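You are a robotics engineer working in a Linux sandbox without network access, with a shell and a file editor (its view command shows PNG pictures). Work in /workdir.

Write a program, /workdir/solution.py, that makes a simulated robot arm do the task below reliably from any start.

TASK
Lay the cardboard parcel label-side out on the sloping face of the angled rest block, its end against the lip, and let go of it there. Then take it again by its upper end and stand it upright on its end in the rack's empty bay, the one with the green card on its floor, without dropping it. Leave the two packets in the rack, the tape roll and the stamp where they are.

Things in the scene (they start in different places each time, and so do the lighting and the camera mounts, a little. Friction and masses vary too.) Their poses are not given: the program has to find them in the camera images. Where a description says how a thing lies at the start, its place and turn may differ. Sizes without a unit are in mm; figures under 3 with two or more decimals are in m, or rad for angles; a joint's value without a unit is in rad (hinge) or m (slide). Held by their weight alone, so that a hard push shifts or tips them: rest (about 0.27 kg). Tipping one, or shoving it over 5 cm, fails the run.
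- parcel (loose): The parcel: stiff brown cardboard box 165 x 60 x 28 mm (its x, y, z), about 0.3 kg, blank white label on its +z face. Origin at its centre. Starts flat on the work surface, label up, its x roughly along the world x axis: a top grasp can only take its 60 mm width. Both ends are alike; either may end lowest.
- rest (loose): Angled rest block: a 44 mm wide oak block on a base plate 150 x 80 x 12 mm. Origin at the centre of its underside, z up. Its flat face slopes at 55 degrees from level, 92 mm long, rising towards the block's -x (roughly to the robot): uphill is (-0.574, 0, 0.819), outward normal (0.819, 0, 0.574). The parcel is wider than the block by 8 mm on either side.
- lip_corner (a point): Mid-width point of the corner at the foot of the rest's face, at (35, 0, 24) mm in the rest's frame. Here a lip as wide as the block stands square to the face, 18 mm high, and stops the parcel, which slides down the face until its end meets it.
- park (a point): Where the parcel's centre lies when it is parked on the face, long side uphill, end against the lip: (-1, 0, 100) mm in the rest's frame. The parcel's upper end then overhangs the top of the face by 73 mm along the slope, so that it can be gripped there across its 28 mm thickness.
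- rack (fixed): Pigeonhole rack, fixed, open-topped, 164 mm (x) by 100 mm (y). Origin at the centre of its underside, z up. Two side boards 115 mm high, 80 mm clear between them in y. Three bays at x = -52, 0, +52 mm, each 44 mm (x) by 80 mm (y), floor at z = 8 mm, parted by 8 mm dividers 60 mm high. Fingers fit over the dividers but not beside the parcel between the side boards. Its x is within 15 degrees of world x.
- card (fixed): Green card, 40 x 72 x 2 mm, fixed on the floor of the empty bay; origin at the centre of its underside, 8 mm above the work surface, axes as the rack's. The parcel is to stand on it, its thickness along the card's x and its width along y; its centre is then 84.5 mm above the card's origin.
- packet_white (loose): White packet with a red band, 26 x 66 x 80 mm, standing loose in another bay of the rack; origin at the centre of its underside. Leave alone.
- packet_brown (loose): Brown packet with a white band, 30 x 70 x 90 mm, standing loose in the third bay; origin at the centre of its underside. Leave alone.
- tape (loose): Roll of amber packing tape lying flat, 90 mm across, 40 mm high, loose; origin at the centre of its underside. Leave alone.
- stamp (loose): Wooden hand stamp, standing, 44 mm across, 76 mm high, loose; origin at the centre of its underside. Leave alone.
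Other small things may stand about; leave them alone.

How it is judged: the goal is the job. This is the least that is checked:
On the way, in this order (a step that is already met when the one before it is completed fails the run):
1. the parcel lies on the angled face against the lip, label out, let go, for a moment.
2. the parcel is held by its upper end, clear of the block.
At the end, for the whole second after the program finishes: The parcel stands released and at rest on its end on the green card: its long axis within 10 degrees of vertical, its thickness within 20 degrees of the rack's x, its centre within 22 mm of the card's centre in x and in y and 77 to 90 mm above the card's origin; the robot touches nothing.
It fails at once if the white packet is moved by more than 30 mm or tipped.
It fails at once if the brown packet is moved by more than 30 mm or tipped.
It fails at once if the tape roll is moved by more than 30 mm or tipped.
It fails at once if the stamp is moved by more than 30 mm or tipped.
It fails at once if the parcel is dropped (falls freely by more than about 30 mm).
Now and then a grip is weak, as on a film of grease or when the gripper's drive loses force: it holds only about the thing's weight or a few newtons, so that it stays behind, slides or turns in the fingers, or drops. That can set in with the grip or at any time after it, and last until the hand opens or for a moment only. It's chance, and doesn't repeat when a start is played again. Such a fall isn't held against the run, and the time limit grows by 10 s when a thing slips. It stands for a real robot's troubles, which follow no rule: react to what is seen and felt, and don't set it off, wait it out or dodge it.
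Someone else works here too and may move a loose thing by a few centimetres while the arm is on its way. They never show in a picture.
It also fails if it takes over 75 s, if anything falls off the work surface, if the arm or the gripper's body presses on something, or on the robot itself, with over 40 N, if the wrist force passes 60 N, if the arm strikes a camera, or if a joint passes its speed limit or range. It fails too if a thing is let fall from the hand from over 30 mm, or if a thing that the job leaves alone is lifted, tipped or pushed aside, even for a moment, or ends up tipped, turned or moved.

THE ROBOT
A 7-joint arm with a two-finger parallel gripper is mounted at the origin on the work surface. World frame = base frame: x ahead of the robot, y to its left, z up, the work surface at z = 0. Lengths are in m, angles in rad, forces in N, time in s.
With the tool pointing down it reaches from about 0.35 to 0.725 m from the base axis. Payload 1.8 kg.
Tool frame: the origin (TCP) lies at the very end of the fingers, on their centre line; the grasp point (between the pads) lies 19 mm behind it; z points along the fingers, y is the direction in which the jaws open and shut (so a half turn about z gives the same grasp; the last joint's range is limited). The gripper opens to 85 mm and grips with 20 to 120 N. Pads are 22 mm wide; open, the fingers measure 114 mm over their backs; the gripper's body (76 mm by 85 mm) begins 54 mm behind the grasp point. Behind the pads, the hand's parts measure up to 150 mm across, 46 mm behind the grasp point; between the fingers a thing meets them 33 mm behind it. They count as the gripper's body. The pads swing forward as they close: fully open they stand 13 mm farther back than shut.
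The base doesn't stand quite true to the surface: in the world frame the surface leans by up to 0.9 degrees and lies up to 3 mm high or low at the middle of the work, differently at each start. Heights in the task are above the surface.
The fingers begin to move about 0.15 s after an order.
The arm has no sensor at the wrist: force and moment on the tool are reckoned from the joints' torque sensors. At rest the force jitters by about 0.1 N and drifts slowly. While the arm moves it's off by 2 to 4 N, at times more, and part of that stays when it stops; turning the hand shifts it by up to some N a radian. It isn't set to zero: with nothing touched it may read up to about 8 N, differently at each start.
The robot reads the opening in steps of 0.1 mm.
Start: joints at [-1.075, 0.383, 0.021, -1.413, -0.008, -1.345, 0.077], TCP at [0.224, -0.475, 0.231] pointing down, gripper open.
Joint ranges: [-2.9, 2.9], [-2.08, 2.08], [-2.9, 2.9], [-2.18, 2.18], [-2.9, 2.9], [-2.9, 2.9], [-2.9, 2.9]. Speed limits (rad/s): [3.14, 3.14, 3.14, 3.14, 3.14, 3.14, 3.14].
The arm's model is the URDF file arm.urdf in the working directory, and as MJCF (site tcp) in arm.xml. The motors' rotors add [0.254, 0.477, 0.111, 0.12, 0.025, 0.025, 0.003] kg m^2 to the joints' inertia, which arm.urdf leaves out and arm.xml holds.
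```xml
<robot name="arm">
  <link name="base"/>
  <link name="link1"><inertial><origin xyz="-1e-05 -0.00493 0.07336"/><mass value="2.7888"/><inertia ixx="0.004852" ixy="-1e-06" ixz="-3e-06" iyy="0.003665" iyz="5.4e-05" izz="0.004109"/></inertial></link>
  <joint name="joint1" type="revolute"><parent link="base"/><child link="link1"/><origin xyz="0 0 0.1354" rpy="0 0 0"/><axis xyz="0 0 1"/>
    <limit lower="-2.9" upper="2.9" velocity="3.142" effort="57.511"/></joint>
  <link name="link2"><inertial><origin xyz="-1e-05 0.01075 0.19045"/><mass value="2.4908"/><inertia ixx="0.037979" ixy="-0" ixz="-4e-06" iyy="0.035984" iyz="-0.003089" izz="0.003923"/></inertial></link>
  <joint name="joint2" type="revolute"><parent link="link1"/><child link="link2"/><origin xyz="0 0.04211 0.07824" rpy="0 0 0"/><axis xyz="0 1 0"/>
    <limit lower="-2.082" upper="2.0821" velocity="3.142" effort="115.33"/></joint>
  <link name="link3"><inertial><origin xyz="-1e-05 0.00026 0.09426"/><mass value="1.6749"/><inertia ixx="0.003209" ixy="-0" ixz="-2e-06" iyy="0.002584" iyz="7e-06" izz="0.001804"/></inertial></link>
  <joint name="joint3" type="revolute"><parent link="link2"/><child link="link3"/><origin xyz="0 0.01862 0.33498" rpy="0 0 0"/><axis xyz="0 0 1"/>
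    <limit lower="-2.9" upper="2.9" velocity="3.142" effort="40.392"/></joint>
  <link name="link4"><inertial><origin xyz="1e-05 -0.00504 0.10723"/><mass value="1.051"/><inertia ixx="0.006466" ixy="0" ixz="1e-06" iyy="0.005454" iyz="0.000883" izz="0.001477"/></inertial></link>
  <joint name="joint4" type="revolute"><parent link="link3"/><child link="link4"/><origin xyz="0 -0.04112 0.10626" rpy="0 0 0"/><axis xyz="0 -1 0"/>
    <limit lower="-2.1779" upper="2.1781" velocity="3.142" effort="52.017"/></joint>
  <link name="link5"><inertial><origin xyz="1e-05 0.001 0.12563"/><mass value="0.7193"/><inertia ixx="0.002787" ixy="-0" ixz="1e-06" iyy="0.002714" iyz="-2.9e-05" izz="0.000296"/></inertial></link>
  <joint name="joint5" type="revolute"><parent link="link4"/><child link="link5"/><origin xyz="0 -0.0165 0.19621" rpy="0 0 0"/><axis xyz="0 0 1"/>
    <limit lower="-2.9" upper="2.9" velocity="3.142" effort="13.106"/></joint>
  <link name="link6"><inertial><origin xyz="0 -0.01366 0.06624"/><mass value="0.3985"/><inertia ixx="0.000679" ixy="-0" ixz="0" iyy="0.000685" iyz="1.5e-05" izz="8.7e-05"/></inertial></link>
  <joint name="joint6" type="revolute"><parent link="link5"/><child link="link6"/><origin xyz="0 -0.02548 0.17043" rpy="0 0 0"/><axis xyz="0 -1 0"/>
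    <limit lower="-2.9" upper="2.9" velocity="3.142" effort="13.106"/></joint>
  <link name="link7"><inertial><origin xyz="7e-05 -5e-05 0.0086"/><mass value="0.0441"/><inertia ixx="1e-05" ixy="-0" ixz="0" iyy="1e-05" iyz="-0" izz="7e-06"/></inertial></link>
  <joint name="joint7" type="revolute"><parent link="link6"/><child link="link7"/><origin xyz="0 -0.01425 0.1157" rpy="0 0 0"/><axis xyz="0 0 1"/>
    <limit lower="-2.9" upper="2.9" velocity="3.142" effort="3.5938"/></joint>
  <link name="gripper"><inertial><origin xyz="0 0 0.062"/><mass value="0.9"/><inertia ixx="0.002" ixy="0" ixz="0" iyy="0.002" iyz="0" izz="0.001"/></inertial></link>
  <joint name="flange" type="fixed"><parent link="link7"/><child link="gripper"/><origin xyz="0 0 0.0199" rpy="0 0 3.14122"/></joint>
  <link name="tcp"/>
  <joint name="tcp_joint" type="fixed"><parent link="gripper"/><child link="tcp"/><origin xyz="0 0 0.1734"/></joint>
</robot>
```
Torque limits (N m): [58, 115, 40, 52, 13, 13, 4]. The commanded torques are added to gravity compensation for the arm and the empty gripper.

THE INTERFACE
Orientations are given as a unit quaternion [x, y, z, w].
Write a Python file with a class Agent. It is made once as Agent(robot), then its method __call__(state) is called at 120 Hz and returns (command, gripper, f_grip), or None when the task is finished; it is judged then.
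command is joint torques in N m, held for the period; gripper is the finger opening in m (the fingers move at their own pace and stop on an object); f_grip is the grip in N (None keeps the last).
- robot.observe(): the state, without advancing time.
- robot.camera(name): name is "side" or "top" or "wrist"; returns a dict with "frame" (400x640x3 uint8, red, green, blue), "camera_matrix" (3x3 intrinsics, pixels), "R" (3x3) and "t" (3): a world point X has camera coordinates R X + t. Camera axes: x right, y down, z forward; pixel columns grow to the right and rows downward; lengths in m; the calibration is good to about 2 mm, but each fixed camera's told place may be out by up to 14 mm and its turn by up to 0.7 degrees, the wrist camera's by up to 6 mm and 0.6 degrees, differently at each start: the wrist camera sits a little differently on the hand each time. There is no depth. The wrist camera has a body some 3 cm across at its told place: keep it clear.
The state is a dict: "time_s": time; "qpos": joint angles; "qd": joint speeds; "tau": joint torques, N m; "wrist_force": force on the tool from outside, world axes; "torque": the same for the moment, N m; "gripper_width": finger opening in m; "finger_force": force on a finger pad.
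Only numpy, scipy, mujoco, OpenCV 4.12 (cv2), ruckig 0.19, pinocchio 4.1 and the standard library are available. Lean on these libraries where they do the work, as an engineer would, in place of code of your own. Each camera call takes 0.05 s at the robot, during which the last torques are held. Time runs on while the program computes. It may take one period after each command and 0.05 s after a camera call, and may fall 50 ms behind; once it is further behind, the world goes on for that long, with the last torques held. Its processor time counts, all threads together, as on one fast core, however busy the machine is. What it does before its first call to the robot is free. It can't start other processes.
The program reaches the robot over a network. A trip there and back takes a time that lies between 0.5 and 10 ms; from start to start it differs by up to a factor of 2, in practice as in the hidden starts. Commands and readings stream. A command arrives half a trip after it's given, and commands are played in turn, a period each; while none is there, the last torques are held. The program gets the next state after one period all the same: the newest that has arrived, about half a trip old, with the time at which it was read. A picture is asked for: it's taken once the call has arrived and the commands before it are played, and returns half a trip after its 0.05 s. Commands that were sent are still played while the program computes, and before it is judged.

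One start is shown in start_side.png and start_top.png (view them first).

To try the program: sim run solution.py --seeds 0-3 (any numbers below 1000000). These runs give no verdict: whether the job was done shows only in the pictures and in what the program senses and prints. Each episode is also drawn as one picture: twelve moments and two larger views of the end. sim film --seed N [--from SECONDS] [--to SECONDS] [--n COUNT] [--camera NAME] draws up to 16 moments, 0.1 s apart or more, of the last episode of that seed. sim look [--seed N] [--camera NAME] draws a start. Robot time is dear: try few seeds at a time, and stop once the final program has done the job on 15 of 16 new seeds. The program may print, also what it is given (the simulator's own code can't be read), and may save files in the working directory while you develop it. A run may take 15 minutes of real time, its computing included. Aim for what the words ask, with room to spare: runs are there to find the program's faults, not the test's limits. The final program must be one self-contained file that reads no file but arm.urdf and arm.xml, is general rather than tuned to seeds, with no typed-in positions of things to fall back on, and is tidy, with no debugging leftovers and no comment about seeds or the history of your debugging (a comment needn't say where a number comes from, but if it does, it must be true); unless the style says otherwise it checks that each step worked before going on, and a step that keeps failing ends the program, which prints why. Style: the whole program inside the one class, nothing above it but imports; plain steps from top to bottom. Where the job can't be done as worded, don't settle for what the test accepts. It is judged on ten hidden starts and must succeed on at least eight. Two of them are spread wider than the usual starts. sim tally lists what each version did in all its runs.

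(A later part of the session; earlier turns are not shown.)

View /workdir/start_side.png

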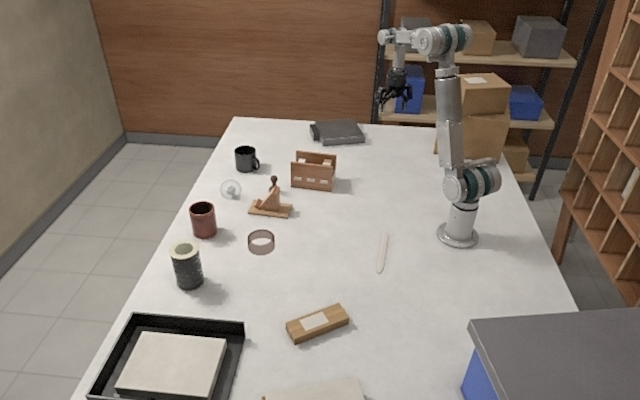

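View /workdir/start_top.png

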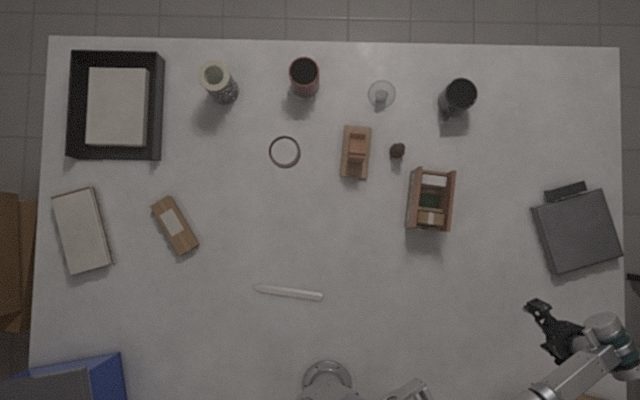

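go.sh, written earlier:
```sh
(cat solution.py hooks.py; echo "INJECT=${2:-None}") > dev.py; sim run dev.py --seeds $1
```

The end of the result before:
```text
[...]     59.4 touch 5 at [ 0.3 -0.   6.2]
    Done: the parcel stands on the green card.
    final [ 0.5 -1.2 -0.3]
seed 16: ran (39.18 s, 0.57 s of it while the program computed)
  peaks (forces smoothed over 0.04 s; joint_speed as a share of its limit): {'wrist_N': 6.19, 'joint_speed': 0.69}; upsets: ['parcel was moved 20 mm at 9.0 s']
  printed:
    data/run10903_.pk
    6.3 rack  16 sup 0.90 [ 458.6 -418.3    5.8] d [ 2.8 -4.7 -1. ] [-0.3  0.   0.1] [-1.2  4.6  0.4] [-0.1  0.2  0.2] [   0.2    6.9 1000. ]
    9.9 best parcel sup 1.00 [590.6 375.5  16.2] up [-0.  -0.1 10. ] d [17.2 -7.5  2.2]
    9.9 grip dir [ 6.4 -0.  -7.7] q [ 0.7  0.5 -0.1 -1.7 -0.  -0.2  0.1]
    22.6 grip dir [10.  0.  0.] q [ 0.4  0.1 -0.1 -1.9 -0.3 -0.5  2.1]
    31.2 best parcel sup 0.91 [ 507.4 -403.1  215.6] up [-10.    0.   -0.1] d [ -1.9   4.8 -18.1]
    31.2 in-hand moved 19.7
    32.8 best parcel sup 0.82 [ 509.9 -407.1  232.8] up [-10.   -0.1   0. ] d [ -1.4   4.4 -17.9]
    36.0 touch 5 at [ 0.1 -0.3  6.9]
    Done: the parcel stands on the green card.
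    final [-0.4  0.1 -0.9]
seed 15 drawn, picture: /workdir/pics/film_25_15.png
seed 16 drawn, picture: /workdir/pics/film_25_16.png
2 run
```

```bash
cd /workdir; sh go.sh 17 "(1,3.6,0.45,0.02)"; sh go.sh 18 "(2,0.6,0.45,0.02)"; sh go.sh 19 "(2,3.9,0.45,0.02)"
```

```text
seed 17: ran (60.64 s, 1.05 s of it while the program computed)
  peaks (forces smoothed over 0.04 s; joint_speed as a share of its limit): {'wrist_N': 7.21, 'joint_speed': 0.7}
  printed:
    data/run14630_.pk
    6.7 rack  16 sup 0.94 [460.9 320.9   4.1] d [-2.  -0.2 -1.8] [ 0.3 -0.1 -0. ] [ 0.2 -0.7 -2.5] [0.2 0.  0. ] [  -3.    -6.3 1000. ]
    8.7 best rest sup 1.00 [564.2  16.4   1.8] up [ 0.   0.1 10. ] d [ 4.9 -4.6  1.8]
    10.9 best parcel sup 1.00 [ 467.5 -392.3   11.2] up [ 0.   0.1 10. ] d [ 3.2 -8.6 -2.8]
    10.9 grip dir [ 4.2 -0.  -9.1] q [-0.8  0.5  0.  -1.5  0.4 -0.9 -1.2]
    19.6 s: the parcel slipped out of the fingers; trying again.
    21.4 best parcel sup 0.52 [562.8  12.4 102.8] up [-8.2 -0.5  5.8] d [ 0.2 -3.5 -1.9]
    27.8 best parcel sup 0.98 [456.   19.5  22.7] up [ 1. -0. 10.] d [ 3.6 -6.2  8.7]
    27.8 grip dir [-3.4  0.  -9.4] q [-0.4  0.4  0.7 -1.7 -0.2 -1.4 -2.7]
    36.4 s: the rest seems to have moved; trying again.
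    39.0 best rest sup 0.92 [573.5  15.2   1.4] up [ 0.   0.1 10. ] d [ 9.3 -1.2 -0.4]
    44.4 grip dir [-8.7 -5.   0. ] q [-0.3  0.  -0.  -2.   0.9 -0.9  0.6]
    57.3 touch 5 at [ 0.9 -0.3  6.3]
    59.3 best parcel sup 0.83 [409.1 316.6  96.7] up [10.  -0.1  0. ] d [ 0.4 -1.3  0.3]
    Done: the parcel stands on the green card.
    final [-0.3 -1.3  0.3]
seed 17 drawn, picture: /workdir/pics/film_26_17.png
1 run
seed 18: ran (46.4 s, 0.74 s of it while the program computed)
  peaks (forces smoothed over 0.04 s; joint_speed as a share of its limit): {'wrist_N': 9.02, 'joint_speed': 0.67}; upsets: ['parcel was moved 35 mm at 9.8 s']
  printed:
    data/run16337_.pk
    7.0 rack  16 sup 0.95 [526.5 366.1   2.7] d [ 3.8  3.9 -1.9] [ 0.1 -0.4 -0. ] [ 1.   5.1 -0.9] [0.  0.1 0. ] [-10.5  -1.8 999.9]
    11.0 best parcel sup 1.00 [ 509.  -233.6   17.1] up [ 0.1  0.  10. ] d [30.7 13.8  3.1]
    11.0 grip dir [ 4.2 -0.  -9.1] q [-0.5  0.4  0.  -1.8  0.4 -0.7 -0.9]
    22.8 grip dir [ 7.7 -6.4  0. ] q [ 0.9  0.3 -0.  -2.  -0.7 -1.5  0.1]
    28.1 touch inf at [ 16.9  -4.1 -33.5]
    28.8 s: the parcel slipped out of the fingers; trying again.
    31.2 best parcel sup 0.89 [449.5  71.9 103.5] up [-8.  0.  6.] d [-6.5  6.   2.4]
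    31.2 grip dir [ 7.7 -6.4  0. ] q [ 1.   0.3 -0.  -2.  -0.7 -1.6  0.1]
    42.9 touch 5 at [0.6 0.4 7.5]
    Done: the parcel stands on the green card.
    final [-0.   0.9  0.7]
seed 18 drawn, picture: /workdir/pics/film_27_18.png
1 run
seed 19: ran (34.86 s, 0.17 s of it while the program computed)
  peaks (forces smoothed over 0.04 s; joint_speed as a share of its limit): {'wrist_N': 5.21, 'joint_speed': 0.69}
  printed:
    data/run18053_.pk
    6.3 rack  16 sup 0.93 [517.4 325.5   1.7] d [ 2.8 -0.7  1.7] [ 0.2 -0.2 -0. ] [-2.2  2.1  2. ] [ 0.2 -0.   0.1] [  -6.    -3.8 1000. ]
    10.6 best parcel sup 1.00 [ 481.4 -305.1   12.4] up [ 0.1  0.  10. ] d [-4.8 -6.2 -1.6]
    10.7 grip dir [ 5.  -0.  -8.7] q [-0.7  0.4  0.  -1.7  0.6 -0.8 -1.3]
    22.7 grip dir [10.  0.  0.] q [ 0.5  0.1 -0.2 -2.  -0.5 -0.6  2.5]
    32.4 s: the parcel slipped out of the fingers; trying again.
    Done: the parcel stands on the green card.
    final [-0.9 -0.6 -2.6]
seed 19 drawn, picture: /workdir/pics/film_28_19.png
1 run
```

```bash
cd /workdir; sed -n 1,560p solution.py
```

```bash
cd /workdir; sed -n '561,$p' solution.py; awk 'length>120{print FILENAME": "FNR}' solution.py
```

```text
"""Park a parcel on a sloping rest, take it again by its upper end and stand it in a rack."""
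from itertools import combinations, product
from types import SimpleNamespace

import cv2
import mujoco
import numpy as np
import ruckig
from numpy.linalg import inv, norm
from scipy.interpolate import CubicSpline
from scipy.optimize import least_squares


class Agent:
    """The steps are generators that yield once per control period. Poses are 4x4 matrices."""

    class Setback(Exception):
        """A step did not work."""

    DT = 1 / 120
    UP = np.array([0.0, 0.0, 1.0])

    # The job
    MAX_SETBACKS = 5
    PARCEL_MASS = 0.3
    LABEL = np.array([(-25, -20, 14), (45, -20, 14), (45, 20, 14), (-25, 20, 14)]) / 1000
    BAYS = (-0.052, 0.0, 0.052)
    CARD_TOP = 0.010
    OPEN = 0.085
    GRIP_FORCE = 50

    # The arm
    KP = np.array([500, 1000, 250, 450, 70, 70, 10.0])
    KD = np.array([25, 45, 10, 18, 2, 2, 0.15])
    DRY_FRICTION = np.array([1.3, 3.7, 0.9, 2.1, 0.33, 0.33, 0.08])
    VISCOUS_FRICTION = np.array([1.5, 2.0, 1.0, 1.1, 0.7, 0.7, 0.24])
    MAX_SPEED = np.array([1.3, 1.0, 1.3, 1.3, 1.7, 1.7, 2.1])
    MAX_SPEED_LOADED = np.array([1.1, 1.0, 1.3, 1.3, 1.4, 1.4, 1.4])
    MAX_ACCELERATION = np.array([2.5, 2.2, 3.0, 3.0, 5.0, 5.0, 7.0])

    # Spread (x, y, z, then turns about them) expected of a thing that stands on the surface
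    ON_SURFACE = (0.03, 0.03, 0.006, 0.008, 0.008, 0.2)

    def __init__(self, robot):
        self.robot = robot
        self.model = mujoco.MjModel.from_xml_path("arm.xml")
        self.data = mujoco.MjData(self.model)

        def prism(profile, y0, y1):
            return np.array([(x, y, z) for x, z in profile for y in (y0, y1)]) / 1000

        def box(x, y0, y1, z0, z1):
            return prism([(-x, z0), (x, z0), (x, z1), (-x, z1)], y0, y1)

        self.shapes = {
            "parcel": [box(82.5, -30, 30, -14, 14)],
            "rest": [box(75, -40, 40, 0, 12),
                     prism([(35, 24), (-17.8, 99.4), (-31, 90), (-31, 12), (35, 12)], -22, 22),
                     prism([(35, 24), (49.7, 34.3), (56.5, 24.5), (40, 13)], -22, 22)],
            "rack": [box(82, 40, 50, 0, 115), box(82, -50, -40, 0, 115), box(82, -40, 40, 0, 60)],
        }
        # The turns that map the parcel onto itself; the first two keep the label's side
        self.symmetries = [self.pose(turn=np.pi * np.array(axis))
                           for axis in ((0, 0, 0), (0, 0, 1), (1, 0, 0), (0, 1, 0))]
        self.park = self.pose((-0.0008, 0, 0.0996), (0, np.radians(55), 0))

        self.rack = self.rest = self.rest_seen = self.parcel = self.bay = None
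        self.bystanders = []
        self.top_error = np.zeros(3)
        self.bumps = 0
        self.blocked = []
        self.fallbacks = []
        self.laid = False
        self.in_hand = self.as_gripped = self.held_width = None
        self.mount = None
        self.mount_fix = np.eye(4)

        self.state = None
        self.q_ref = self.q_motor = self.q_home = self.q_clear = None
        self.v_ref, self.a_ref, self.integral = np.zeros((3, 7))
        self.force = np.zeros(3)
        self.opening = self.OPEN
        self.steps = self.job()

    def __call__(self, state):
        if self.state is None:
            self.state = state
            self.q_ref, self.q_motor, self.q_home = np.tile(state["qpos"], (3, 1))
        elapsed = state["time_s"] - self.state["time_s"]
        self.state = state
        self.force += 0.2 * (state["wrist_force"] - self.force)
        try:
            next(self.steps)
        except StopIteration:
            return None
        return self.torques(elapsed), self.opening, self.GRIP_FORCE

    # ------------------------------------------------------------------ the job

    def job(self):
        setbacks = 0
        while True:
            try:
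                if self.bay is None:
                    yield from self.survey()
                elif self.in_hand is None:
                    yield from self.find_parcel_again()
                while self.in_hand is not None or not (self.laid and self.stands_in_bay()):
                    if self.in_hand is None:
                        yield from self.take()
                    if self.laid and self.held_width < 0.045 and self.bumps < 2:
                        yield from self.stand_in_rack()
                    else:
                        yield from self.lay_on_rest()
                print("Done: the parcel stands on the green card.")
                return
            except self.Setback as why:
                setbacks += 1
                if setbacks > self.MAX_SETBACKS:
                    print(f"Giving up: {why}.")
                    return
                print(f"{self.state['time_s']:.1f} s: {why}; trying again.")

    def survey(self):
        """Find everything from above, then measure it with the wrist camera."""
        self.bystanders = []
        yield from self.move_joints(self.q_home)
        yield from self.picture("wrist")
        top = yield from self.picture("top")
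        flat = self.pose((0, 0, 0.014))
        found = {}
        for thing, attitude, span in (("rack", np.eye(4), 20), ("rest", np.eye(4), 50), ("parcel", flat, 90)):
            score, found[thing] = yield from self.search(top, thing, attitude, range(-span, span + 1, 10), found)
            if score < 0.35:
                raise self.Setback(f"the {thing} is not to be seen from above")
        self.bystanders = [spot for spot, _ in self.blobs(top, self.wood(top, found), min_area=40)]

        # The rack is fixed, so views of it from several sides also calibrate the wrist camera
        views = []
        for yaw, lean in ((-75, 22), (0, 0), (75, -22)):
            views.append((yield from self.look_at(found["rack"][:3, 3] + 0.07 * self.UP, yaw, lean)))
        rack, _ = yield from self.fit(views[1:2], "rack", found["rack"], self.ON_SURFACE, reach=32)
        self.rack, support = yield from self.fit(views, "rack", rack, self.ON_SURFACE, calibrate=True)
        if support < 0.55:
            raise self.Setback("the rack's outline does not match the pictures")
        bay = self.green_bay(views)

        self.top_error = (self.rack - found["rack"])[:3, 3] * (1, 1, 0)
        self.rest = self.from_top(found["rest"])
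        yield from self.measure_rest()
        self.parcel = self.from_top(found["parcel"])
        self.bay = bay
        view = yield from self.look_at(self.parcel[:3, 3])
        yield from self.measure_parcel(view, self.nudged(self.parcel), self.ON_SURFACE, find_label=True)

    def measure_rest(self):
        if self.in_hand is None:
            view = yield from self.look_at(self.rest[:3, 3], distance=0.32)
        else:
            # Look past the parcel, from the side away from the rack (the camera sits off the hand's middle)
            aside = 0.42 if self.rack[1, 3] < self.rest[1, 3] else -0.6
            view = yield from self.look_at(self.rest[:3, 3], distance=0.35, aside=aside)
            yield from self.measure_in_hand(view)
        rest, support = yield from self.best_fit([view], "rest", self.nudged(self.rest), self.ON_SURFACE)
        if support < 0.55:
            raise self.Setback("the rest's outline does not match the picture")
        self.rest = rest
        if self.in_hand is None:
            self.rest_seen = yield from self.rest_from_side()

    def rest_from_side(self):
        """The rest as the side camera sees it, or None: not exact, but good for noticing that it has moved."""
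        view = yield from self.picture("side")
        rest, support = yield from self.fit([view], "rest", self.rest, (0.03, 0.03, 1e-4, 1e-4, 1e-4, 0.1))
        return rest if support > 0.7 else None

    def measure_parcel(self, view, guesses, spread, find_label=False):
        parcel, support = yield from self.best_fit([view], "parcel", guesses, spread)
        if find_label and support < 0.95:
            parcel, support = yield from self.find_label([view], parcel)
        if support < 0.5:
            raise self.Setback("the parcel is not where it should be")
        self.parcel = parcel

    def find_label(self, views, parcel):
        """Turn a pose so that the label, which is off-centre, is in its place. Either box or label may match so far."""
        about_label = self.pose((2 * self.LABEL[:, 0].mean(), 0, 0)) @ self.symmetries[1]
        guesses = [parcel @ turn for turn in (*self.symmetries, about_label)]
        return (yield from self.best_fit(views, "parcel", guesses, [0.004] * 3 + [0.015] * 3, reaches=(10,)))

    def nudged(self, pose):
        """The pose, and where a thing may be after someone has moved it."""
        return [self.shift(pose, (x, y, 0)) for x, y in ((0, 0), (0.03, 0), (-0.03, 0), (0, 0.03), (0, -0.03))]

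    def take(self):
        """Grip the parcel, across its width if it lies flat and else by its upper end, and lift it."""
        lies_flat = abs(self.parcel[2, 2]) > 0.8
        grips = self.width_grips() if lies_flat else self.end_grips()
        goals = self.standing_poses() if self.laid and not lies_flat else self.parked_poses()
        spare = self.spare_poses()
        spread = (0.03, 0.03, 0.002, 0.01, 0.01, 0.2) if lies_flat else (0.002, 0.004, 0.002, 0.01, 0.01, 0.015)
        for _ in range(4):
            grip, hover = yield from self.choose_grip(grips, goals + spare)
            yield from self.move_joints(hover)
            planned, view = self.parcel, (yield from self.picture("wrist"))
            yield from self.measure_parcel(view, self.nudged(planned) if lies_flat else [planned], spread, lies_flat)
            if self.distance(planned, self.parcel) < 0.012:
                break
        else:
            raise self.Setback("the parcel does not stay still")

        hand = self.parcel @ grip
        approach, lift = self.approach_and_lift(hand)
        yield from self.lower_hand(hand, 0.55 * approach, 0.17)
        planned, view = self.parcel, (yield from self.picture("wrist"))
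        yield from self.measure_parcel(view, [planned], spread)
        if self.distance(planned, self.parcel) > 0.006:
            raise self.Setback("the parcel has moved")
        hand = self.parcel @ grip
        yield from self.lower_hand(hand, 0, 0.11)
        yield from self.settle()

        yield from self.move_fingers(0.0)
        if abs(self.state["gripper_width"] - (0.060 if lies_flat else 0.028)) > 0.006:
            raise self.Setback("the fingers did not close on the parcel")
        self.held_width, self.bumps, self.blocked = self.state["gripper_width"], 0, []
        self.in_hand = self.as_gripped = inv(self.hand()) @ self.parcel
        self.in_hand[1, 3] = 0.0
        self.fallbacks = spare + [SimpleNamespace(pose=self.shift(self.parcel, 0.002 * self.UP), way_out=lift, cost=200)]
        if (yield from self.move_straight(self.shift(hand, lift), 0.15, stop=self.grip_is_weak)):
            yield from self.move_straight(hand, 0.1, guard=8)
            yield from self.let_go()
            raise self.Setback("the grip is weak")

    def lower_hand(self, hand, offset, speed):
        if (yield from self.move_straight(self.shift(hand, offset), speed, guard=14)):
            self.blocked.append(hand)
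            raise self.Setback("the hand met something on its way down to the parcel")

    def lay_on_rest(self):
        """Lower the parcel along the face to the lip, let go and check that it lies there."""
        if self.rest_seen is None:
            yield from self.measure_rest()
        goal = yield from self.carry(self.parked_poses())
        if self.rest_seen is not None:
            now = yield from self.rest_from_side()
            if now is None or self.distance(now, self.rest_seen) > 0.006:
                self.rest_seen = None
                raise self.Setback("the rest seems to have moved")
        yield from self.set_down(goal)
        if not self.is_parked():
            raise self.Setback("the parcel did not come to lie against the lip")
        self.laid = self.laid or self.parcel[2, 2] > 0

    def stand_in_rack(self):
        """Lower the parcel into the empty bay until it meets the card, let go and check that it stands."""
        goal = yield from self.carry(self.standing_poses())
        hand = goal.pose @ inv(self.in_hand)
        yield from self.move_straight(self.shift(hand, goal.way_out), 0.1)
        yield from self.settle()
        if not (yield from self.move_straight(self.shift(hand, 0.010 * self.UP), 0.1, guard=10)):
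            yield from self.settle()
            yield from self.move_straight(self.shift(hand, -0.006 * self.UP), 0.015, guard=5)
        if self.hand()[2, 3] > hand[2, 3] + 0.025:
            yield from self.move_straight(self.shift(hand, goal.way_out), 0.1)
            self.bumps += 1
            raise self.Setback("the parcel met something on its way into the bay")
        yield from self.let_go()
        yield from self.move_straight(self.shift(hand, 0.7 * goal.way_out), 0.15)
        view = yield from self.picture("wrist")
        yield from self.measure_parcel(view, [goal.pose], (0.003, 0.006, 0.006, 0.05, 0.01, 0.01))
        if not self.stands_in_bay():
            raise self.Setback("the parcel does not stand on the card")

    def carry(self, goals):
        """Bring the parcel over one of the goals. If this grip reaches none, set it down to take it anew."""
        for _ in range(3):
            goal, hover = self.choose_goal(goals)
            if goal is None:
                break
            yield from self.move_joints(hover)
            before = self.in_hand
            yield from self.measure_in_hand((yield from self.picture("wrist")))
            if self.distance(before, self.in_hand) < 0.008:
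                self.parcel = goal.pose
                return goal
        goal, hover = self.choose_goal(self.fallbacks)
        if goal is not None:
            yield from self.move_joints(hover)
            yield from self.measure_in_hand((yield from self.picture("wrist")))
            yield from self.set_down(goal)
        raise self.Setback("the parcel cannot be put in its place with this grip")

    def set_down(self, goal):
        """Lower the parcel to the goal, let go, back off and see where it lies."""
        hand = goal.pose @ inv(self.in_hand)
        if not (yield from self.move_straight(self.shift(hand, 0.2 * goal.way_out), 0.12, guard=12)):
            yield from self.move_straight(hand, 0.04, guard=8)
        if self.hand()[2, 3] > hand[2, 3] + 0.02:
            yield from self.move_straight(self.shift(hand, goal.way_out), 0.1)
            raise self.Setback("the parcel met something on its way down")
        yield from self.settle()
        yield from self.let_go()
        self.parcel = goal.pose
        yield from self.move_straight(self.shift(hand, 1.1 * goal.way_out), 0.2)
        view = yield from self.picture("wrist")
        yield from self.measure_parcel(view, [goal.pose], (0.006, 0.008, 0.003, 0.01, 0.01, 0.05), find_label=True)

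    def measure_in_hand(self, view):
        """Update where the parcel sits between the pads: it may slide along them and turn about their axis."""
        expected = view.hand @ self.in_hand
        parcel, support = yield from self.fit([view], "parcel", expected, [0.002] * 3 + [0.015] * 3, reach=6)
        if support < 0.95:
            pads = self.pose((0, 0, -0.015))
            down = -view.hand[2, :3] * (1, 0, 1)
            guesses = [view.hand @ pads @ self.pose(turn=(0, np.radians(turn), 0)) @ inv(pads)
                       @ self.shift(self.as_gripped, drop * down)
                       for turn, drop in product((0, 9, -9, 20, -20), (0, 0.012, 0.024))]
            jaws = np.abs(self.in_hand[1, :3]) > 0.7
            spread = np.r_[np.where(jaws, 0.002, 0.008), np.where(jaws, 0.08, 0.02)]
            slipped, better = yield from self.best_fit([view], "parcel", guesses, spread, reaches=(16,))
            if better > support + 0.07:
                parcel, support = slipped, better
        self.check_grip()
        if support > 0.55:
            self.in_hand = inv(view.hand) @ parcel

    def find_parcel_again(self):
        """Back off and look where the parcel should be; failing that, search the whole surface for it."""
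        yield from self.let_go()
        if self.hand()[2, 3] < self.hand(self.q_clear)[2, 3] - 0.01:
            yield from self.move_straight(self.hand(self.q_clear), 0.2)
        view = yield from self.picture("wrist")
        spread = (0.015, 0.015, 0.003, 0.015, 0.015, 0.1)
        parcel, support = yield from self.best_fit([view], "parcel", [self.parcel], spread)
        if support < 0.75:
            parcel = yield from self.search_for_parcel()
        self.parcel = parcel
        self.laid = self.laid or (self.is_parked() and parcel[2, 2] > 0)

    def search_for_parcel(self):
        """Find a fallen parcel from above and confirm its pose, flat or propped up, with the wrist camera."""
        yield from self.move_joints(self.q_home)
        top = yield from self.picture("top")
        known = {"rack": self.shift(self.rack, -self.top_error)}
        score, rest = yield from self.search(top, "rest", np.eye(4), range(-60, 61, 10), known)
        known["rest"] = self.shift(self.rest, -self.top_error)
        if score > 0.7:
            known["rest"] = rest
            if norm(rest[:2, 3] + self.top_error[:2] - self.rest[:2, 3]) > 0.02:
                self.rest, self.rest_seen = self.from_top(rest), None

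        # On the rest or in the rack the parcel hardly shows from above, so those places are tried in any case
        candidates = [(0.45, self.rest @ self.park), (0.45, self.bay)]
        candidates.sort(key=lambda candidate: norm(candidate[1][:3, 3] - self.parcel[:3, 3]))
        for height, turn, weight in ((0.014, (0, 0, 0), 1), (0.014, (0, 0, 180), 1), (0.014, (180, 0, 0), 1),
                                     (0.03, (90, 0, 0), 1), (0.0825, (0, 90, 0), 0.8)):
            attitude = self.pose((0, 0, height), np.radians(turn))
            score, pose = yield from self.search(top, "parcel", attitude, range(-90, 90, 10), known)
            if score > 0.2:
                candidates.append((weight * score, self.from_top(pose)))

        tried = []
        for _, pose in sorted(candidates, key=lambda candidate: -candidate[0]):
            point = np.r_[pose[:2, 3], 0.06]
            views = next((views for at, views in tried if norm(at - point) < 0.06), [])
            if not views:
                for lean in (-18, 18):
                    views.append((yield from self.look_at(point, lean=lean, distance=0.33)))
                tried.append((point, views))
            guesses = [pose]
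            if abs(pose[2, 0]) < 0.1:
                guesses += [self.shift(pose @ self.pose(turn=tilt * pose[:3, :3].T @ np.cross(self.UP, pose[:3, 0])),
                                       0.0825 * abs(np.sin(tilt)) * self.UP)
                            for tilt in np.radians((15, -15, 35, -35, 55, -55))]
            parcel, _ = yield from self.best_fit(views, "parcel", guesses, [0.03] * 3 + [0.25] * 3, reaches=(32,))
            parcel, support = yield from self.find_label(views, parcel)
            if support > 0.72:
                return parcel
        raise self.Setback("the parcel is nowhere to be seen")

    def let_go(self):
        self.in_hand = self.held_width = None
        yield from self.move_fingers(self.OPEN)

    def is_parked(self):
        local = inv(self.rest @ self.park) @ self.parcel
        return (np.abs(local[:3, 3]) < (0.009, 0.015, 0.007)).all() and (np.abs(np.diag(local)) > 0.985).all()

    def stands_in_bay(self):
        local = inv(self.bay) @ self.parcel
        return (np.abs(local[:3, 3]) < (0.007, 0.014, 0.012)).all() and abs(local[0, 0]) > 0.99

    # ------------------------------------------------------------------ grips and goals

    def width_grips(self):
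        """Hand poses in the parcel's frame: across its width, leaning towards the end that will be uppermost."""
        grips = []
        for lean in range(10, 51, 5):
            point = (-0.0015 * max(lean - 35, 0), 0, 0.009)
            grip = self.pose(point, (0, -np.radians(lean), 0)) @ self.pose((0, 0, -0.019), (np.pi, 0, 0))
            grips += [(((lean - 25) / 20) ** 2, s @ grip) for s in self.symmetries]
        return grips

    def end_grips(self):
        """Hand poses in the parcel's frame: across its thickness at an end, leaning sideways if reach demands."""
        grips = []
        for lean, roll in product(range(0, 71, 10), (-90, 90)):
            share = min(lean / 30, 1)
            point = (-0.0615 - 0.004 * share, -0.011 * share, 0)
            grip = (self.pose(point, (0, 0, np.radians(lean))) @ self.pose(turn=(0, np.pi / 2, 0))
                    @ self.pose((0, 0, 0.019), (0, 0, np.radians(roll))))
            blind = grip[0, 0] < -0.01  # the camera is then above the parcel's end and sees little of its length
            grips += [((lean / 40) ** 2 + 2 * blind, s @ grip) for s in self.symmetries]
        # A parcel that has fallen on its side can also be taken by its middle, to move it to a better place
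        for roll in (-90, 90):
            grip = self.pose((0, 0.008, 0), (-np.pi / 2, 0, 0)) @ self.pose(turn=(0, 0, np.radians(90 + roll)))
            grips += [(6, s @ grip) for s in self.symmetries]
        return grips

    def parked_poses(self):
        """Just off the face and the lip. Label in is a last resort, from which the parcel can be turned over."""
        parked = self.rest @ self.park @ self.pose((-0.003, 0, 0.0015))
        way_out = parked[:3, :3] @ (-0.125, 0, 0.03)
        return [SimpleNamespace(pose=parked @ s, way_out=way_out, cost=0 if s[2, 2] > 0 or self.laid else 50)
                for s in self.symmetries]

    def standing_poses(self):
        return [SimpleNamespace(pose=self.bay @ s, way_out=0.135 * self.rack[:3, 2], cost=0)
                for s in self.symmetries]

    def spare_poses(self):
        """The lying parcel moved to the nearest free spot at middle reach, turned askew so that most grips work."""
        normal, origin = self.rest[:3, 2], self.rest[:3, 3]
        spots = [np.array([x, y, normal @ (origin - (x, y, 0))])
                 for x, y in product((0.42, 0.48, 0.54), np.linspace(-0.4, 0.4, 17)) if 0.5 < np.hypot(x, y) < 0.62]
        spots = [spot for spot in spots if self.gap(np.array([(*spot, 0.12)])) > 0]
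        if not spots or abs(self.parcel[2, 0]) > 0.6:
            return []
        spot = min(spots, key=lambda spot: norm(spot - self.parcel[:3, 3]))
        height, roll = (0.014, 0) if abs(self.parcel[2, 2]) > 0.8 else (0.03, np.pi / 2)
        bearing = np.arctan2(spot[1], spot[0])
        return [SimpleNamespace(pose=self.pose(spot + (height + 0.002) * self.UP, (0, 0, bearing + askew))
                                @ self.pose(turn=(roll, 0, 0)) @ s, way_out=0.13 * self.UP, cost=100)
                for askew, s in product((-1.1, 1.1), self.symmetries)]

    def approach_and_lift(self, hand):
        """Offsets from a gripping pose: where the open hand comes from, and where it lifts to."""
        jaws = hand[:3, 1]
        approach = self.UP - jaws * jaws[2]
        approach /= norm(approach)
        lift = (approach + self.UP) / (approach[2] + 1)
        return 0.13 * approach, 0.13 * lift

    def choose_grip(self, grips, goals):
        """The grip that is easiest on the arm at both ends of the carry, and the joints above it."""
        best = (np.inf, None, None)
        for cost, grip in sorted(grips, key=lambda entry: entry[0]):
            hand = self.parcel @ grip
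            if cost >= best[0] or any(norm(hand[:3, 2:] - other[:3, 2:]) < 0.3 for other in self.blocked):
                continue
            strain, hover = self.reach(hand, self.approach_and_lift(hand)[0])
            for goal in goals:
                if cost + strain + goal.cost < best[0]:
                    total = cost + strain + goal.cost + self.reach(goal.pose @ grip, goal.way_out)[0]
                    best = min(best, (total, grip, hover), key=lambda entry: entry[0])
            if hover is not None:
                yield
        if best[1] is None:
            raise self.Setback("no grip on the parcel is within reach")
        return best[1:]

    def choose_goal(self, goals):
        """The goal that is easiest to reach with the present grip, and the joints above it."""
        options = []
        for goal in goals:
            strain, hover = self.reach(goal.pose @ inv(self.in_hand), goal.way_out)
            if hover is not None:
                options.append((goal.cost + strain + 0.5 * norm(hover - self.q_ref), goal, hover))
        options.append((1000, None, None))
        return min(options, key=lambda option: option[0])[1:]

    def reach(self, hand, way_out):
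        """The cost of a hand pose and of the line that leads out of it, and the joints at the line's far end."""
        best = (np.inf, None)
        if hand[2, 2] > -0.25:
            return best
        clearance = min(self.clearance(self.shift(hand, share * way_out)) for share in (0, 0.25, 0.5))
        if clearance < -0.004:
            return best
        crowding = (max(0.012 - clearance, 0) / 0.004) ** 2
        for swivel in (0.0, 0.7, -0.7):
            inner = self.posture(hand, swivel)
            if inner is None:
                break
            outer = self.solve(self.shift(hand, way_out), inner)
            if outer is not None:
                cost = crowding + abs(swivel) + max(self.strain(inner), self.strain(outer))
                best = min(best, (cost, outer), key=lambda entry: entry[0])
            if abs(inner[6]) < 2.4:
                break
        return best

    def strain(self, q):
        """Zero in an easy posture; grows near a joint's limit and near full stretch."""
        room = min(np.min(self.model.jnt_range[:, 1] - np.abs(q)), 0.3 * (-q[3] - 0.12))
        return np.inf if room < 0.04 else 4 * (max(0.19 - room, 0) / 0.14) ** 2

    def clearance(self, hand):
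        """Least distance of the open hand and its camera from the things around, and of its body from the surface."""
        fingers = [(0, side * y, z, radius) for side in (-1, 1) for y, z, radius in
                   ((0.047, -0.022, 0.011), (0.054, -0.045, 0.015), (0.058, -0.068, 0.018))]
        body = [(0, 0, z, 0.043) for z in (-0.11, -0.15, -0.2)] + [(*self.mount[:3, 3], 0.022)]
        balls = np.array(fingers + body)
        balls[:, :3] = self.apply(hand, balls[:, :3])
        return min(self.gap(balls), np.min(balls[len(fingers):] @ (0, 0, 1, -1)) - 0.01)

    def gap(self, balls):
        """Least distance of the balls (x, y, z, radius) from the rack, the rest and the small things."""
        boxes = [(self.rack, (-0.082, -0.05, 0), (0.082, 0.05, 0.115)),
                 (self.rest, (-0.031, -0.022, 0), (0.02, 0.022, 0.1)),
                 (self.rest, (-0.075, -0.04, 0), (0.075, 0.04, 0.012))]
        boxes += [(self.pose(spot), (-0.025, -0.025, -0.04), (0.025, 0.025, 0.045)) for spot in self.bystanders]
        gaps = []
        for frame, low, high in boxes:
            local = self.apply(inv(frame), balls[:, :3])
            gaps.append(np.min(norm(local - np.clip(local, low, high), axis=1) - balls[:, 3]))
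        return min(gaps)

    # ------------------------------------------------------------------ vision

    def look_at(self, point, yaw=0, lean=0, distance=0.30, aside=0.0):
        """Take a wrist picture that shows the point above the fingers; aside puts it beside a held parcel."""
        bearing = np.arctan2(point[1], point[0])
        sight = distance * np.array([aside, -0.2, 1.0])
        options = []
        for pitch in (0, -12, 12, -24):
            hand = (self.pose(turn=(0, 0, bearing)) @ self.pose(turn=np.radians((lean, pitch, 0)))
                    @ self.pose(turn=(0, 0, np.radians(yaw))) @ self.pose(turn=(np.pi, 0, 0)))
            hand[:3, 3] = point - self.apply(hand @ self.mount, sight)
            hand[2, 3] += max(0.14 - self.lowest(hand), 0)
            q = self.posture(hand)
            if q is not None:
                options.append((self.strain(q) + abs(pitch) / 20, q))
        cost, q = min(options, key=lambda option: option[0], default=(np.inf, None))
        if cost == np.inf:
            raise self.Setback("the wrist camera cannot be brought over the thing")
        yield from self.move_joints(q)
        return (yield from self.picture("wrist"))

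    def picture(self, camera):
        """A picture taken at rest, balanced on the grey surface so that only wood and cardboard are 'brown'."""
        yield from self.settle()
        shot = self.robot.camera(camera)
        rgb = shot["frame"].astype(np.float32)
        pixels = rgb[20:300:6, 60:580:6].reshape(-1, 3)
        rgb /= np.median(pixels[(pixels[:, 0] < 1.3 * pixels[:, 2]) & (pixels.sum(axis=1) > 150)], axis=0)
        world_to_camera = np.eye(4)
        world_to_camera[:3] = np.c_[shot["R"], shot["t"]]
        grey, brown = cv2.cvtColor(rgb, cv2.COLOR_RGB2GRAY), rgb[..., 0] - rgb[..., 2]
```

```text
        fingers, hand = np.zeros(grey.shape, np.uint8), self.hand()
        if camera == "wrist":
            shade, tint = cv2.blur(grey[225:], (5, 5)), cv2.blur(brown[225:], (5, 5))
            fingers[225:] = cv2.dilate(np.uint8((shade < 0.36) & (tint < 0.15 * shade)), np.ones((11, 11)))
            if self.mount is None:
                self.mount = inv(world_to_camera @ self.hand())
            hand = inv(self.mount @ world_to_camera)
        yield
        return SimpleNamespace(camera=camera, matrix=np.array(shot["camera_matrix"]), world_to_camera=world_to_camera,
                               hand=hand, rgb=rgb, grey=grey, brown=brown, fingers=fingers)

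    def green_bay(self, views):
        """The pose of the parcel standing in the bay whose floor is green."""
        grid = np.array(list(product(np.linspace(-0.017, 0.017, 7), np.linspace(-0.03, 0.03, 7), [self.CARD_TOP])))
        shares = np.zeros(len(self.BAYS))
        for view, (i, x) in product(views, enumerate(self.BAYS)):
            red, green, blue = self.sample(view.rgb, self.project(view, self.rack, grid + (x, 0, 0))[None])[0].T
            shares[i] += np.mean(green > 1.15 * np.maximum(red, blue)) / len(views)
        if shares.max() < 0.05:
            raise self.Setback("no bay shows a green card")
        return self.rack @ self.pose((self.BAYS[shares.argmax()], 0, self.CARD_TOP + 0.0825), (0, np.pi / 2, 0))

    def wood(self, view, known):
        """1 where the picture shows wood or cardboard, 0 elsewhere, and in between over the known things."""
        wood = np.clip(12.5 * view.brown / (cv2.GaussianBlur(view.grey, None, 1.5) + 0.1) - 1, 0, 1)
        for thing, pose in known.items():
            wood[cv2.dilate(self.silhouette(view, thing, pose), np.ones((7, 7))) > 0] = 0.3
        for spot in self.bystanders:
            cv2.circle(wood, self.project(view, np.eye(4), spot[None])[0].astype(int).tolist(), 12, 0.3, -1)
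        return wood

    def blobs(self, view, wood, min_area):
        """Place and pixel box of each brown patch within the arm's reach."""
        camera = inv(view.world_to_camera)
        _, _, stats, centres = cv2.connectedComponentsWithStats((wood > 0.5).astype(np.uint8))
        for (*box, area), centre in zip(stats[1:], centres[1:]):
            ray = camera[:3, :3] @ np.linalg.solve(view.matrix, (*centre, 1))
            spot = camera[:3, 3] - ray * (camera[2, 3] - 0.035) / ray[2]
            if area >= min_area and spot[0] > 0.15 and 0.25 < norm(spot[:2]) < 0.8:
                yield spot, box

    def search(self, view, thing, attitude, yaws, known):
        """Match the thing's silhouette against the top picture. Returns a score up to 1 and a rough pose."""
        wood, camera = self.wood(view, known), inv(view.world_to_camera)
        best = (-1, None)
        for spot, (x, y, w, h) in self.blobs(view, wood, min_area=150):
            corner = np.maximum((x - 30, y - 30), 0)
            window = wood[corner[1]:y + h + 30, corner[0]:x + w + 30]
            for yaw in yaws:
                pose = self.pose((*spot[:2], 0), (0, 0, np.radians(yaw))) @ attitude
                inside = self.silhouette(view, thing, pose)
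                around = cv2.dilate(inside, np.ones((9, 9)))
                if thing == "parcel" and self.label_shows(view, pose):
                    cv2.fillConvexPoly(inside, self.project(view, pose, self.LABEL).round().astype(np.int32), 0)
                u, v, du, dv = cv2.boundingRect(around)
                if dv > window.shape[0] or du > window.shape[1]:
                    continue
                inside, around = (mask[v:v + dv, u:u + du].astype(np.float32) for mask in (inside, around))
                around -= inside
                if thing == "rack":
                    inside -= cv2.erode(inside, np.ones((11, 11)))
                match = cv2.matchTemplate(window, inside / inside.sum() - around / around.sum(), cv2.TM_CCORR)
                _, score, _, at = cv2.minMaxLoc(match)
                if score > best[0]:
                    pose[:2, 3] += camera[:2, :2] @ (corner + at - (u, v)) * camera[2, 3] / view.matrix[0, 0]
                    best = (score, pose)
            yield
        return best

    def best_fit(self, views, thing, guesses, spread, reaches=(24, 6, 64)):
        """Fit the thing near each guess in turn, then farther out, until its outline matches well."""
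        best = (None, -1)
        for reach, guess in product(reaches, guesses):
            best = max(best, (yield from self.fit(views, thing, guess, spread, reach)), key=lambda fit: fit[1])
            if best[1] > 0.95:
                break
        return best

    def fit(self, views, thing, guess, spread, reach=16, calibrate=False):
        """Pull the thing's outline onto the edges in the pictures, looking up to reach pixels away.

        Returns the pose and the share of the outline that lies on an edge."""
        spread = np.r_[spread, [0.004] * 3 + [0.007] * 3 if calibrate else []]

        def place(x):
            x = x * spread
            if calibrate:
                self.mount_fix = self.pose(x[6:9], x[9:])
            return guess @ self.pose(x[:3], x[3:6])

        def residuals(x, matches, scale):
            pose = place(x)
            gaps = np.hstack([((self.project(view, pose, match.points) - match.pixels) * match.normals).sum(axis=1)
                              for view, match in zip(views, matches)])
            return np.r_[0.4 * scale * np.sign(gaps) * np.sqrt(np.log1p((gaps / scale) ** 2)), x]

        x = np.zeros(len(spread))
        for step in (r for r in (64, 48, 32, 24, 16, 10, 6, 4, 3) if r <= reach):
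            pose = place(x)
            matches = [self.match_edges(view, thing, pose, step) for view in views]
            x = least_squares(residuals, x, args=(matches, step / 5), method="lm", ftol=1e-3,
                              max_nfev=8 * len(x)).x
            yield
        pose = place(x)
        return pose, self.support(views, thing, pose)

    def support(self, views, thing, pose):
        """The share of the outline that lies on an edge, not counting what the other things may hide."""
        hits = misses = 0
        for view in views:
            match = self.match_edges(view, thing, pose, 2)
            others = np.zeros(view.grey.shape, np.uint8)
            held = None if self.in_hand is None else view.hand @ self.in_hand
            for other, at in (("rack", self.rack), ("rest", self.rest), ("parcel", held)):
                if other != thing and at is not None and (held is None or thing != "parcel"):
                    others |= self.silhouette(view, other, at)
            u, v = match.missed.round().astype(int).T
            hits += len(match.points)
            misses += np.sum(np.where(match.missed_crease | (others[v, u] > 0), 0.4, 1.0))
            if thing == "parcel" and self.label_shows(view, pose @ self.symmetries[2]):
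                # The plain face is turned to the camera, so its middle must not be white
                middle = self.project(view, pose @ self.symmetries[2], self.LABEL * (0.4, 0.4, 1))[None]
                misses += 40 * np.mean(self.sample(view.brown, middle) < 0.08 * self.sample(view.grey, middle))
        return hits / max(hits + misses, 40)

    def match_edges(self, view, thing, pose, reach):
        """For each point of the outline, the nearest clear edge in the picture along its normal."""
        points, normals, creased = self.outline(view, thing, pose)
        if not len(points):
            return SimpleNamespace(points=points, normals=normals, pixels=normals, missed=normals,
                                   missed_crease=creased)
        pixels = self.project(view, pose, points)
        steps = np.arange(-reach - 4, reach + 5)
        lines = pixels[:, None] + steps[:, None] * normals[:, None]
        brown, grey = self.sample(view.brown, lines), self.sample(view.grey, lines)
        hidden = self.sample(view.fingers, lines)[:, 4:-4] > 0

        def peaks(slope, least):
            before, here, after = slope[:, :-2], slope[:, 1:-1], slope[:, 2:]
            is_peak = (here >= before) & (here > after) & (here > least) & ~hidden
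            offset = steps[4:-4] + 0.5 * (after - before) / np.maximum(2 * here - before - after, 1e-6)
            return is_peak * np.minimum(here / least, 3) * (1 - 0.5 * np.abs(steps[4:-4]) / reach), offset

        # Brown giving way to grey or white; for the parcel, failing that, a step in brightness beside brown
        merit, offset = peaks(brown[:, 1:-5] + brown[:, 2:-4] - brown[:, 4:-2] - brown[:, 5:-1], 0.05)
        merit *= (brown[:, 8:] < 0.45 * brown[:, :-8]) & ~creased[:, None]
        if thing == "parcel" and reach <= 10:
            shade, shade_offset = peaks(np.abs(np.log((grey[:, 2:-4] + 0.1) / (grey[:, 4:-2] + 0.1))), 0.07)
            unmatched = ~merit.any(axis=1, keepdims=True)
            merit = np.where(unmatched, shade * (brown[:, :-8] > 0.15 * grey[:, :-8]), merit)
            offset = np.where(unmatched, shade_offset, offset)
        found = merit.any(axis=1)
        missed = ~found & ~hidden[:, reach]
        shifts = np.take_along_axis(offset, merit.argmax(axis=1)[:, None], axis=1)
        return SimpleNamespace(points=points[found], normals=normals[found], pixels=(pixels + shifts * normals)[found],
                               missed=lines[missed, reach + 8], missed_crease=creased[missed])

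    def outline(self, view, thing, pose):
        """Points on the thing's visible edges, image normals that point away from the brown, and which are creases."""
        def ring(corners):
            hull = cv2.convexHull(self.project(view, pose, corners).astype(np.float32), returnPoints=False)[:, 0]
            return list(zip(corners[hull], corners[np.roll(hull, -1)]))

        edges = [(a, b, "silhouette") for part in self.shapes[thing] for a, b in ring(part)]
        if thing == "parcel":
            # A face seen edge-on blurs the silhouette, but its crease with the next face stays sharp
            corners = self.shapes["parcel"][0]
            eye, half = inv(view.world_to_camera @ pose)[:3, 3], corners.max(axis=0)
            facing = (np.abs(eye) - half) / norm(eye)

            def faces(a, b):
                return facing[(a == b) & (a * eye > 0) & (facing > 0)]

            edges = [(a, b, kind) for a, b, kind in edges if (faces(a, b) > 0.15).any()]
            edges += [(a, b, "crease") for a, b in combinations(corners, 2) if len(faces(a, b)) == 2]
            if self.label_shows(view, pose):
                edges += [(b, a, "label") for a, b in ring(self.LABEL)]

        mask, rows = self.silhouette(view, thing, pose), [np.zeros((0, 6))]
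        for a, b, kind in edges:
            du, dv = np.diff(self.project(view, pose, np.array([a, b])), axis=0)[0]
            length = np.hypot(du, dv)
            if length < 8:
                continue
            points = a + np.linspace(3 / length, 1 - 3 / length, min(int(length / 2), 20))[:, None] * (b - a)
            normal = np.array([dv, -du]) / length
            beyond = (self.project(view, pose, points) + 4 * normal).round().astype(int)
            keep = ((beyond > 8) & (beyond < np.array(mask.shape[::-1]) - 8)).all(axis=1)
            if kind == "silhouette":
                keep[keep] = mask[beyond[keep, 1], beyond[keep, 0]] == 0
            rows.append(np.c_[points, np.tile((*normal, kind == "crease"), (len(points), 1))][keep])
        rows = np.vstack(rows)
        return rows[:, :3], rows[:, 3:5], rows[:, 5] > 0

    def silhouette(self, view, thing, pose):
        mask = np.zeros(view.grey.shape, np.uint8)
        for part in self.shapes[thing]:
            cv2.fillConvexPoly(mask, cv2.convexHull(self.project(view, pose, part).round().astype(np.int32)), 1)
        return mask

    def label_shows(self, view, pose):
        eye = inv(view.world_to_camera @ pose)[:3, 3] - self.LABEL.mean(axis=0)
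        return eye[2] > 0.3 * norm(eye)

    def project(self, view, pose, points):
        to_camera = view.world_to_camera @ pose
        if view.camera == "wrist":
            to_camera = self.mount_fix @ to_camera
        rays = self.apply(to_camera, points) @ view.matrix.T
        return rays[:, :2] / np.maximum(rays[:, 2:], 0.01)

    @staticmethod
    def sample(image, pixels):
        return cv2.remap(image, pixels.astype(np.float32), None, cv2.INTER_LINEAR, borderMode=cv2.BORDER_REPLICATE)

    def from_top(self, pose):
        """A pose from the top picture, corrected for that camera's error and the surface's lean as the rack shows them."""
        lean = np.cross(self.UP, self.rack[:3, 2])
        return self.pose(pose[:3, 3] + self.top_error, lean) @ self.pose(-pose[:3, 3]) @ pose

    # ------------------------------------------------------------------ motion

    def move_joints(self, q):
        """Move in joint space, arching upwards so that neither hand nor parcel dips on the way."""
        shares = np.linspace(0, 1, 9)
        direct = self.q_ref + shares[:, None] * (q - self.q_ref)
        hands = [self.hand(between) for between in direct]
        heights = np.array([self.lowest(hand) for hand in hands])
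        arch = np.sin(np.pi * shares)
        floor = min(heights[0], heights[-1], 0.21) + 0.015 * arch
        rise = np.max((floor - heights)[1:-1] / arch[1:-1])
        path = [self.solve(self.shift(hand, max(rise, 0) * share * self.UP), between)
                for hand, share, between in zip(hands, arch, direct)]
        if not all(self.allowed(between) for between in path):
            path = direct
        self.q_clear = q
        yield from self.follow(path)

    def lowest(self, hand):
        """Height of the lowest fingertip, or of the held parcel's lowest corner."""
        if self.in_hand is None:
            return hand[2, 3] - 0.055 * abs(hand[2, 1])
        return self.apply(hand @ self.in_hand, self.shapes["parcel"][0])[:, 2].min()

    def move_straight(self, hand, speed, guard=np.inf, stop=lambda: False):
        """Move the hand along a line. Returns True if it ended early, at a force above guard or on stop()."""
        start = self.hand(self.q_ref)
        line = hand[:3, 3] - start[:3, 3]
        turn = cv2.Rodrigues(start[:3, :3].T @ hand[:3, :3])[0].ravel()
        path = [self.q_ref]
        for share in np.linspace(0, 1, 7)[1:]:
            q = self.solve(self.shift(start @ self.pose(turn=share * turn), share * line), path[-1])
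            if not self.allowed(q):
                raise self.Setback("the hand's path leaves the arm's reach")
            path.append(q)
        unloaded = self.force.copy()
        return (yield from self.follow(path, speed / max(norm(line), 1e-3),
                                       lambda: norm(self.force - unloaded) > guard or stop() or self.parcel_lost()))

    def follow(self, path, max_rate=5.0, stop=lambda: False):
        """Run through the joint positions, from rest to rest. Returns True if stop() made it brake."""
        spline = CubicSpline(np.linspace(0, 1, len(path)), path)
        slope = np.abs(spline(np.linspace(0, 1, 20), 1)).max(axis=0) + 1e-3
        planner, plan, now = ruckig.Ruckig(1, self.DT), ruckig.InputParameter(1), ruckig.OutputParameter(1)
        acceleration = min(np.min(self.MAX_ACCELERATION / slope), 6 * max_rate)
        plan.current_position, plan.target_position = [0.0], [1.0]
        speeds = self.MAX_SPEED if self.in_hand is None else self.MAX_SPEED_LOADED
        plan.max_velocity = [min(np.min(speeds / slope), max_rate)]
        plan.max_acceleration, plan.max_jerk = [acceleration], [5 * acceleration]
        braking, result = False, ruckig.Result.Working
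        while result == ruckig.Result.Working:
            if not braking and stop():
                braking = True
                plan.control_interface = ruckig.ControlInterface.Velocity
                plan.max_acceleration, plan.max_jerk = [3 * acceleration], [100 * acceleration]
            result = planner.update(plan, now)
            now.pass_to_input(plan)
            s, rate, change = now.new_position[0], now.new_velocity[0], now.new_acceleration[0]
            self.q_ref, self.v_ref = spline(s), spline(s, 1) * rate
            self.a_ref = spline(s, 1) * change + spline(s, 2) * rate ** 2
            yield
        self.v_ref, self.a_ref = np.zeros((2, 7))
        self.check_grip()
        return braking

    def check_grip(self):
        if self.parcel_lost():
            self.in_hand = self.held_width = None
            raise self.Setback("the parcel slipped out of the fingers")

    def grip_is_weak(self):
        return self.state["finger_force"] < 0.55 * self.GRIP_FORCE

    def parcel_lost(self):
        return self.held_width is not None and self.state["gripper_width"] < self.held_width - 0.008

    def settle(self):
        """Wait until the hand is still and on its target, but not for long."""
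        target, trail = self.hand(self.q_ref)[:3, 3], []
        for _ in range(70):
            trail.append(self.hand()[:3, 3])
            if len(trail) > 12 and norm(trail[-1] - target) < 0.0015 and np.ptp(trail[-12:], axis=0).max() < 0.0008:
                return
            yield

    def move_fingers(self, opening):
        """Order an opening and wait until the fingers have stopped."""
        if opening == self.opening:
            return
        self.opening, widths = opening, []
        for _ in range(300):
            widths.append(self.state["gripper_width"])
            if len(widths) > 45 and np.ptp(widths[-12:]) < 0.0003:
                return
            yield

    def torques(self, elapsed):
        """PID with feedforward of inertia, friction and the parcel's weight."""
        q, qd = self.state["qpos"], self.state["qd"]
        # The gears have play and qd is the motors' speed: a stiff loop on the links' angles alone would ring
        self.q_motor += qd * min(elapsed, 2 * self.DT)
        self.q_motor += (q - self.q_motor) * np.minimum(elapsed / np.array([0.2] * 6 + [self.DT]), 1)
        error = self.q_ref - self.q_motor
        self.integral = np.clip(self.integral + 2.5 * self.KP * error * self.DT,
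                                -self.DRY_FRICTION, self.DRY_FRICTION)

        hand = self.hand(q)
        mujoco.mj_crb(self.model, self.data)
        torque = np.zeros(7)
        mujoco.mj_mulM(self.model, self.data, torque, self.a_ref)
        if self.in_hand is not None and not self.parcel_lost():
            jacobian = np.zeros((3, 7))
            mujoco.mj_jac(self.model, self.data, jacobian, None, (hand @ self.in_hand)[:3, 3].copy(),
                          self.model.nbody - 1)
            torque += 9.81 * self.PARCEL_MASS * jacobian[2]
        torque += self.DRY_FRICTION * np.clip((self.v_ref + 5 * error) / 0.02, -1, 1)
        torque += self.VISCOUS_FRICTION * self.v_ref
        return torque + self.KP * error + self.KD * (self.v_ref - qd) + self.integral

    # ------------------------------------------------------------------ kinematics

    def hand(self, q=None):
        """The pose of the TCP at the given joint angles, or at the measured ones."""
        self.data.qpos[:] = self.state["qpos"] if q is None else q
        mujoco.mj_kinematics(self.model, self.data)
        mujoco.mj_comPos(self.model, self.data)
        pose = np.eye(4)
        pose[:3, :3], pose[:3, 3] = self.data.site_xmat[0].reshape(3, 3), self.data.site_xpos[0]
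        return pose

    def allowed(self, q):
        return q is not None and (np.abs(q) < self.model.jnt_range[:, 1] - 0.015).all()

    def posture(self, hand, swivel=0.0):
        """Elbow-up joint angles for a hand pose, or None."""
        wrist = hand[:3, 3] - 0.3 * hand[:3, 2]
        q = np.array([np.arctan2(wrist[1], wrist[0]), 0.5, swivel, -1.5, 0.0, -1.1, 0.0])
        local = self.hand(q)[:3, :3].T @ hand[:3, :3]
        q[6] = np.arctan2(local[1, 0] - local[0, 1], local[0, 0] + local[1, 1])
        q = self.solve(hand, q, swivel)
        if q is not None:
            q[6] = (q[6] + np.pi) % (2 * np.pi) - np.pi
        return q

    def solve(self, hand, q, swivel=None):
        """Inverse kinematics from a start q; the spare freedom draws joint 3 to swivel and keeps joint 5 small."""
        q, jacobian = q.copy(), np.zeros((6, 7))
        for i in range(30):
            now = self.hand(q)
            error = np.r_[hand[:3, 3] - now[:3, 3], cv2.Rodrigues(hand[:3, :3] @ now[:3, :3].T)[0].ravel()]
            shaping = swivel is not None and i < 8
            if norm(error) < 3e-5 and not shaping:
                return q
            mujoco.mj_jacSite(self.model, self.data, jacobian[:3], jacobian[3:], 0)
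            wish = np.zeros(7)
            if shaping:
                wish[[2, 4]] = 0.8 * (swivel - q[2]), -0.15 * q[4]
            step = wish + jacobian.T @ np.linalg.solve(jacobian @ jacobian.T + 2e-5 * np.eye(6),
                                                       error - jacobian @ wish)
            q += step * min(1, 0.4 / np.abs(step).max())
        return None

    @staticmethod
    def pose(position=(0, 0, 0), turn=(0, 0, 0)):
        pose = np.eye(4)
        pose[:3, :3], pose[:3, 3] = cv2.Rodrigues(np.array(turn, float))[0], position
        return pose

    @staticmethod
    def shift(pose, offset):
        moved = pose.copy()
        moved[:3, 3] += offset
        return moved

    @staticmethod
    def apply(pose, points):
        return points @ pose[:3, :3].T + pose[:3, 3]

    def distance(self, a, b):
        """How far the parcel's corners lie apart between two of its poses, at most."""
        corners = self.shapes["parcel"][0]
        return norm(self.apply(a, corners) - self.apply(b, corners), axis=1).max()
solution.py: 229
solution.py: 777
```

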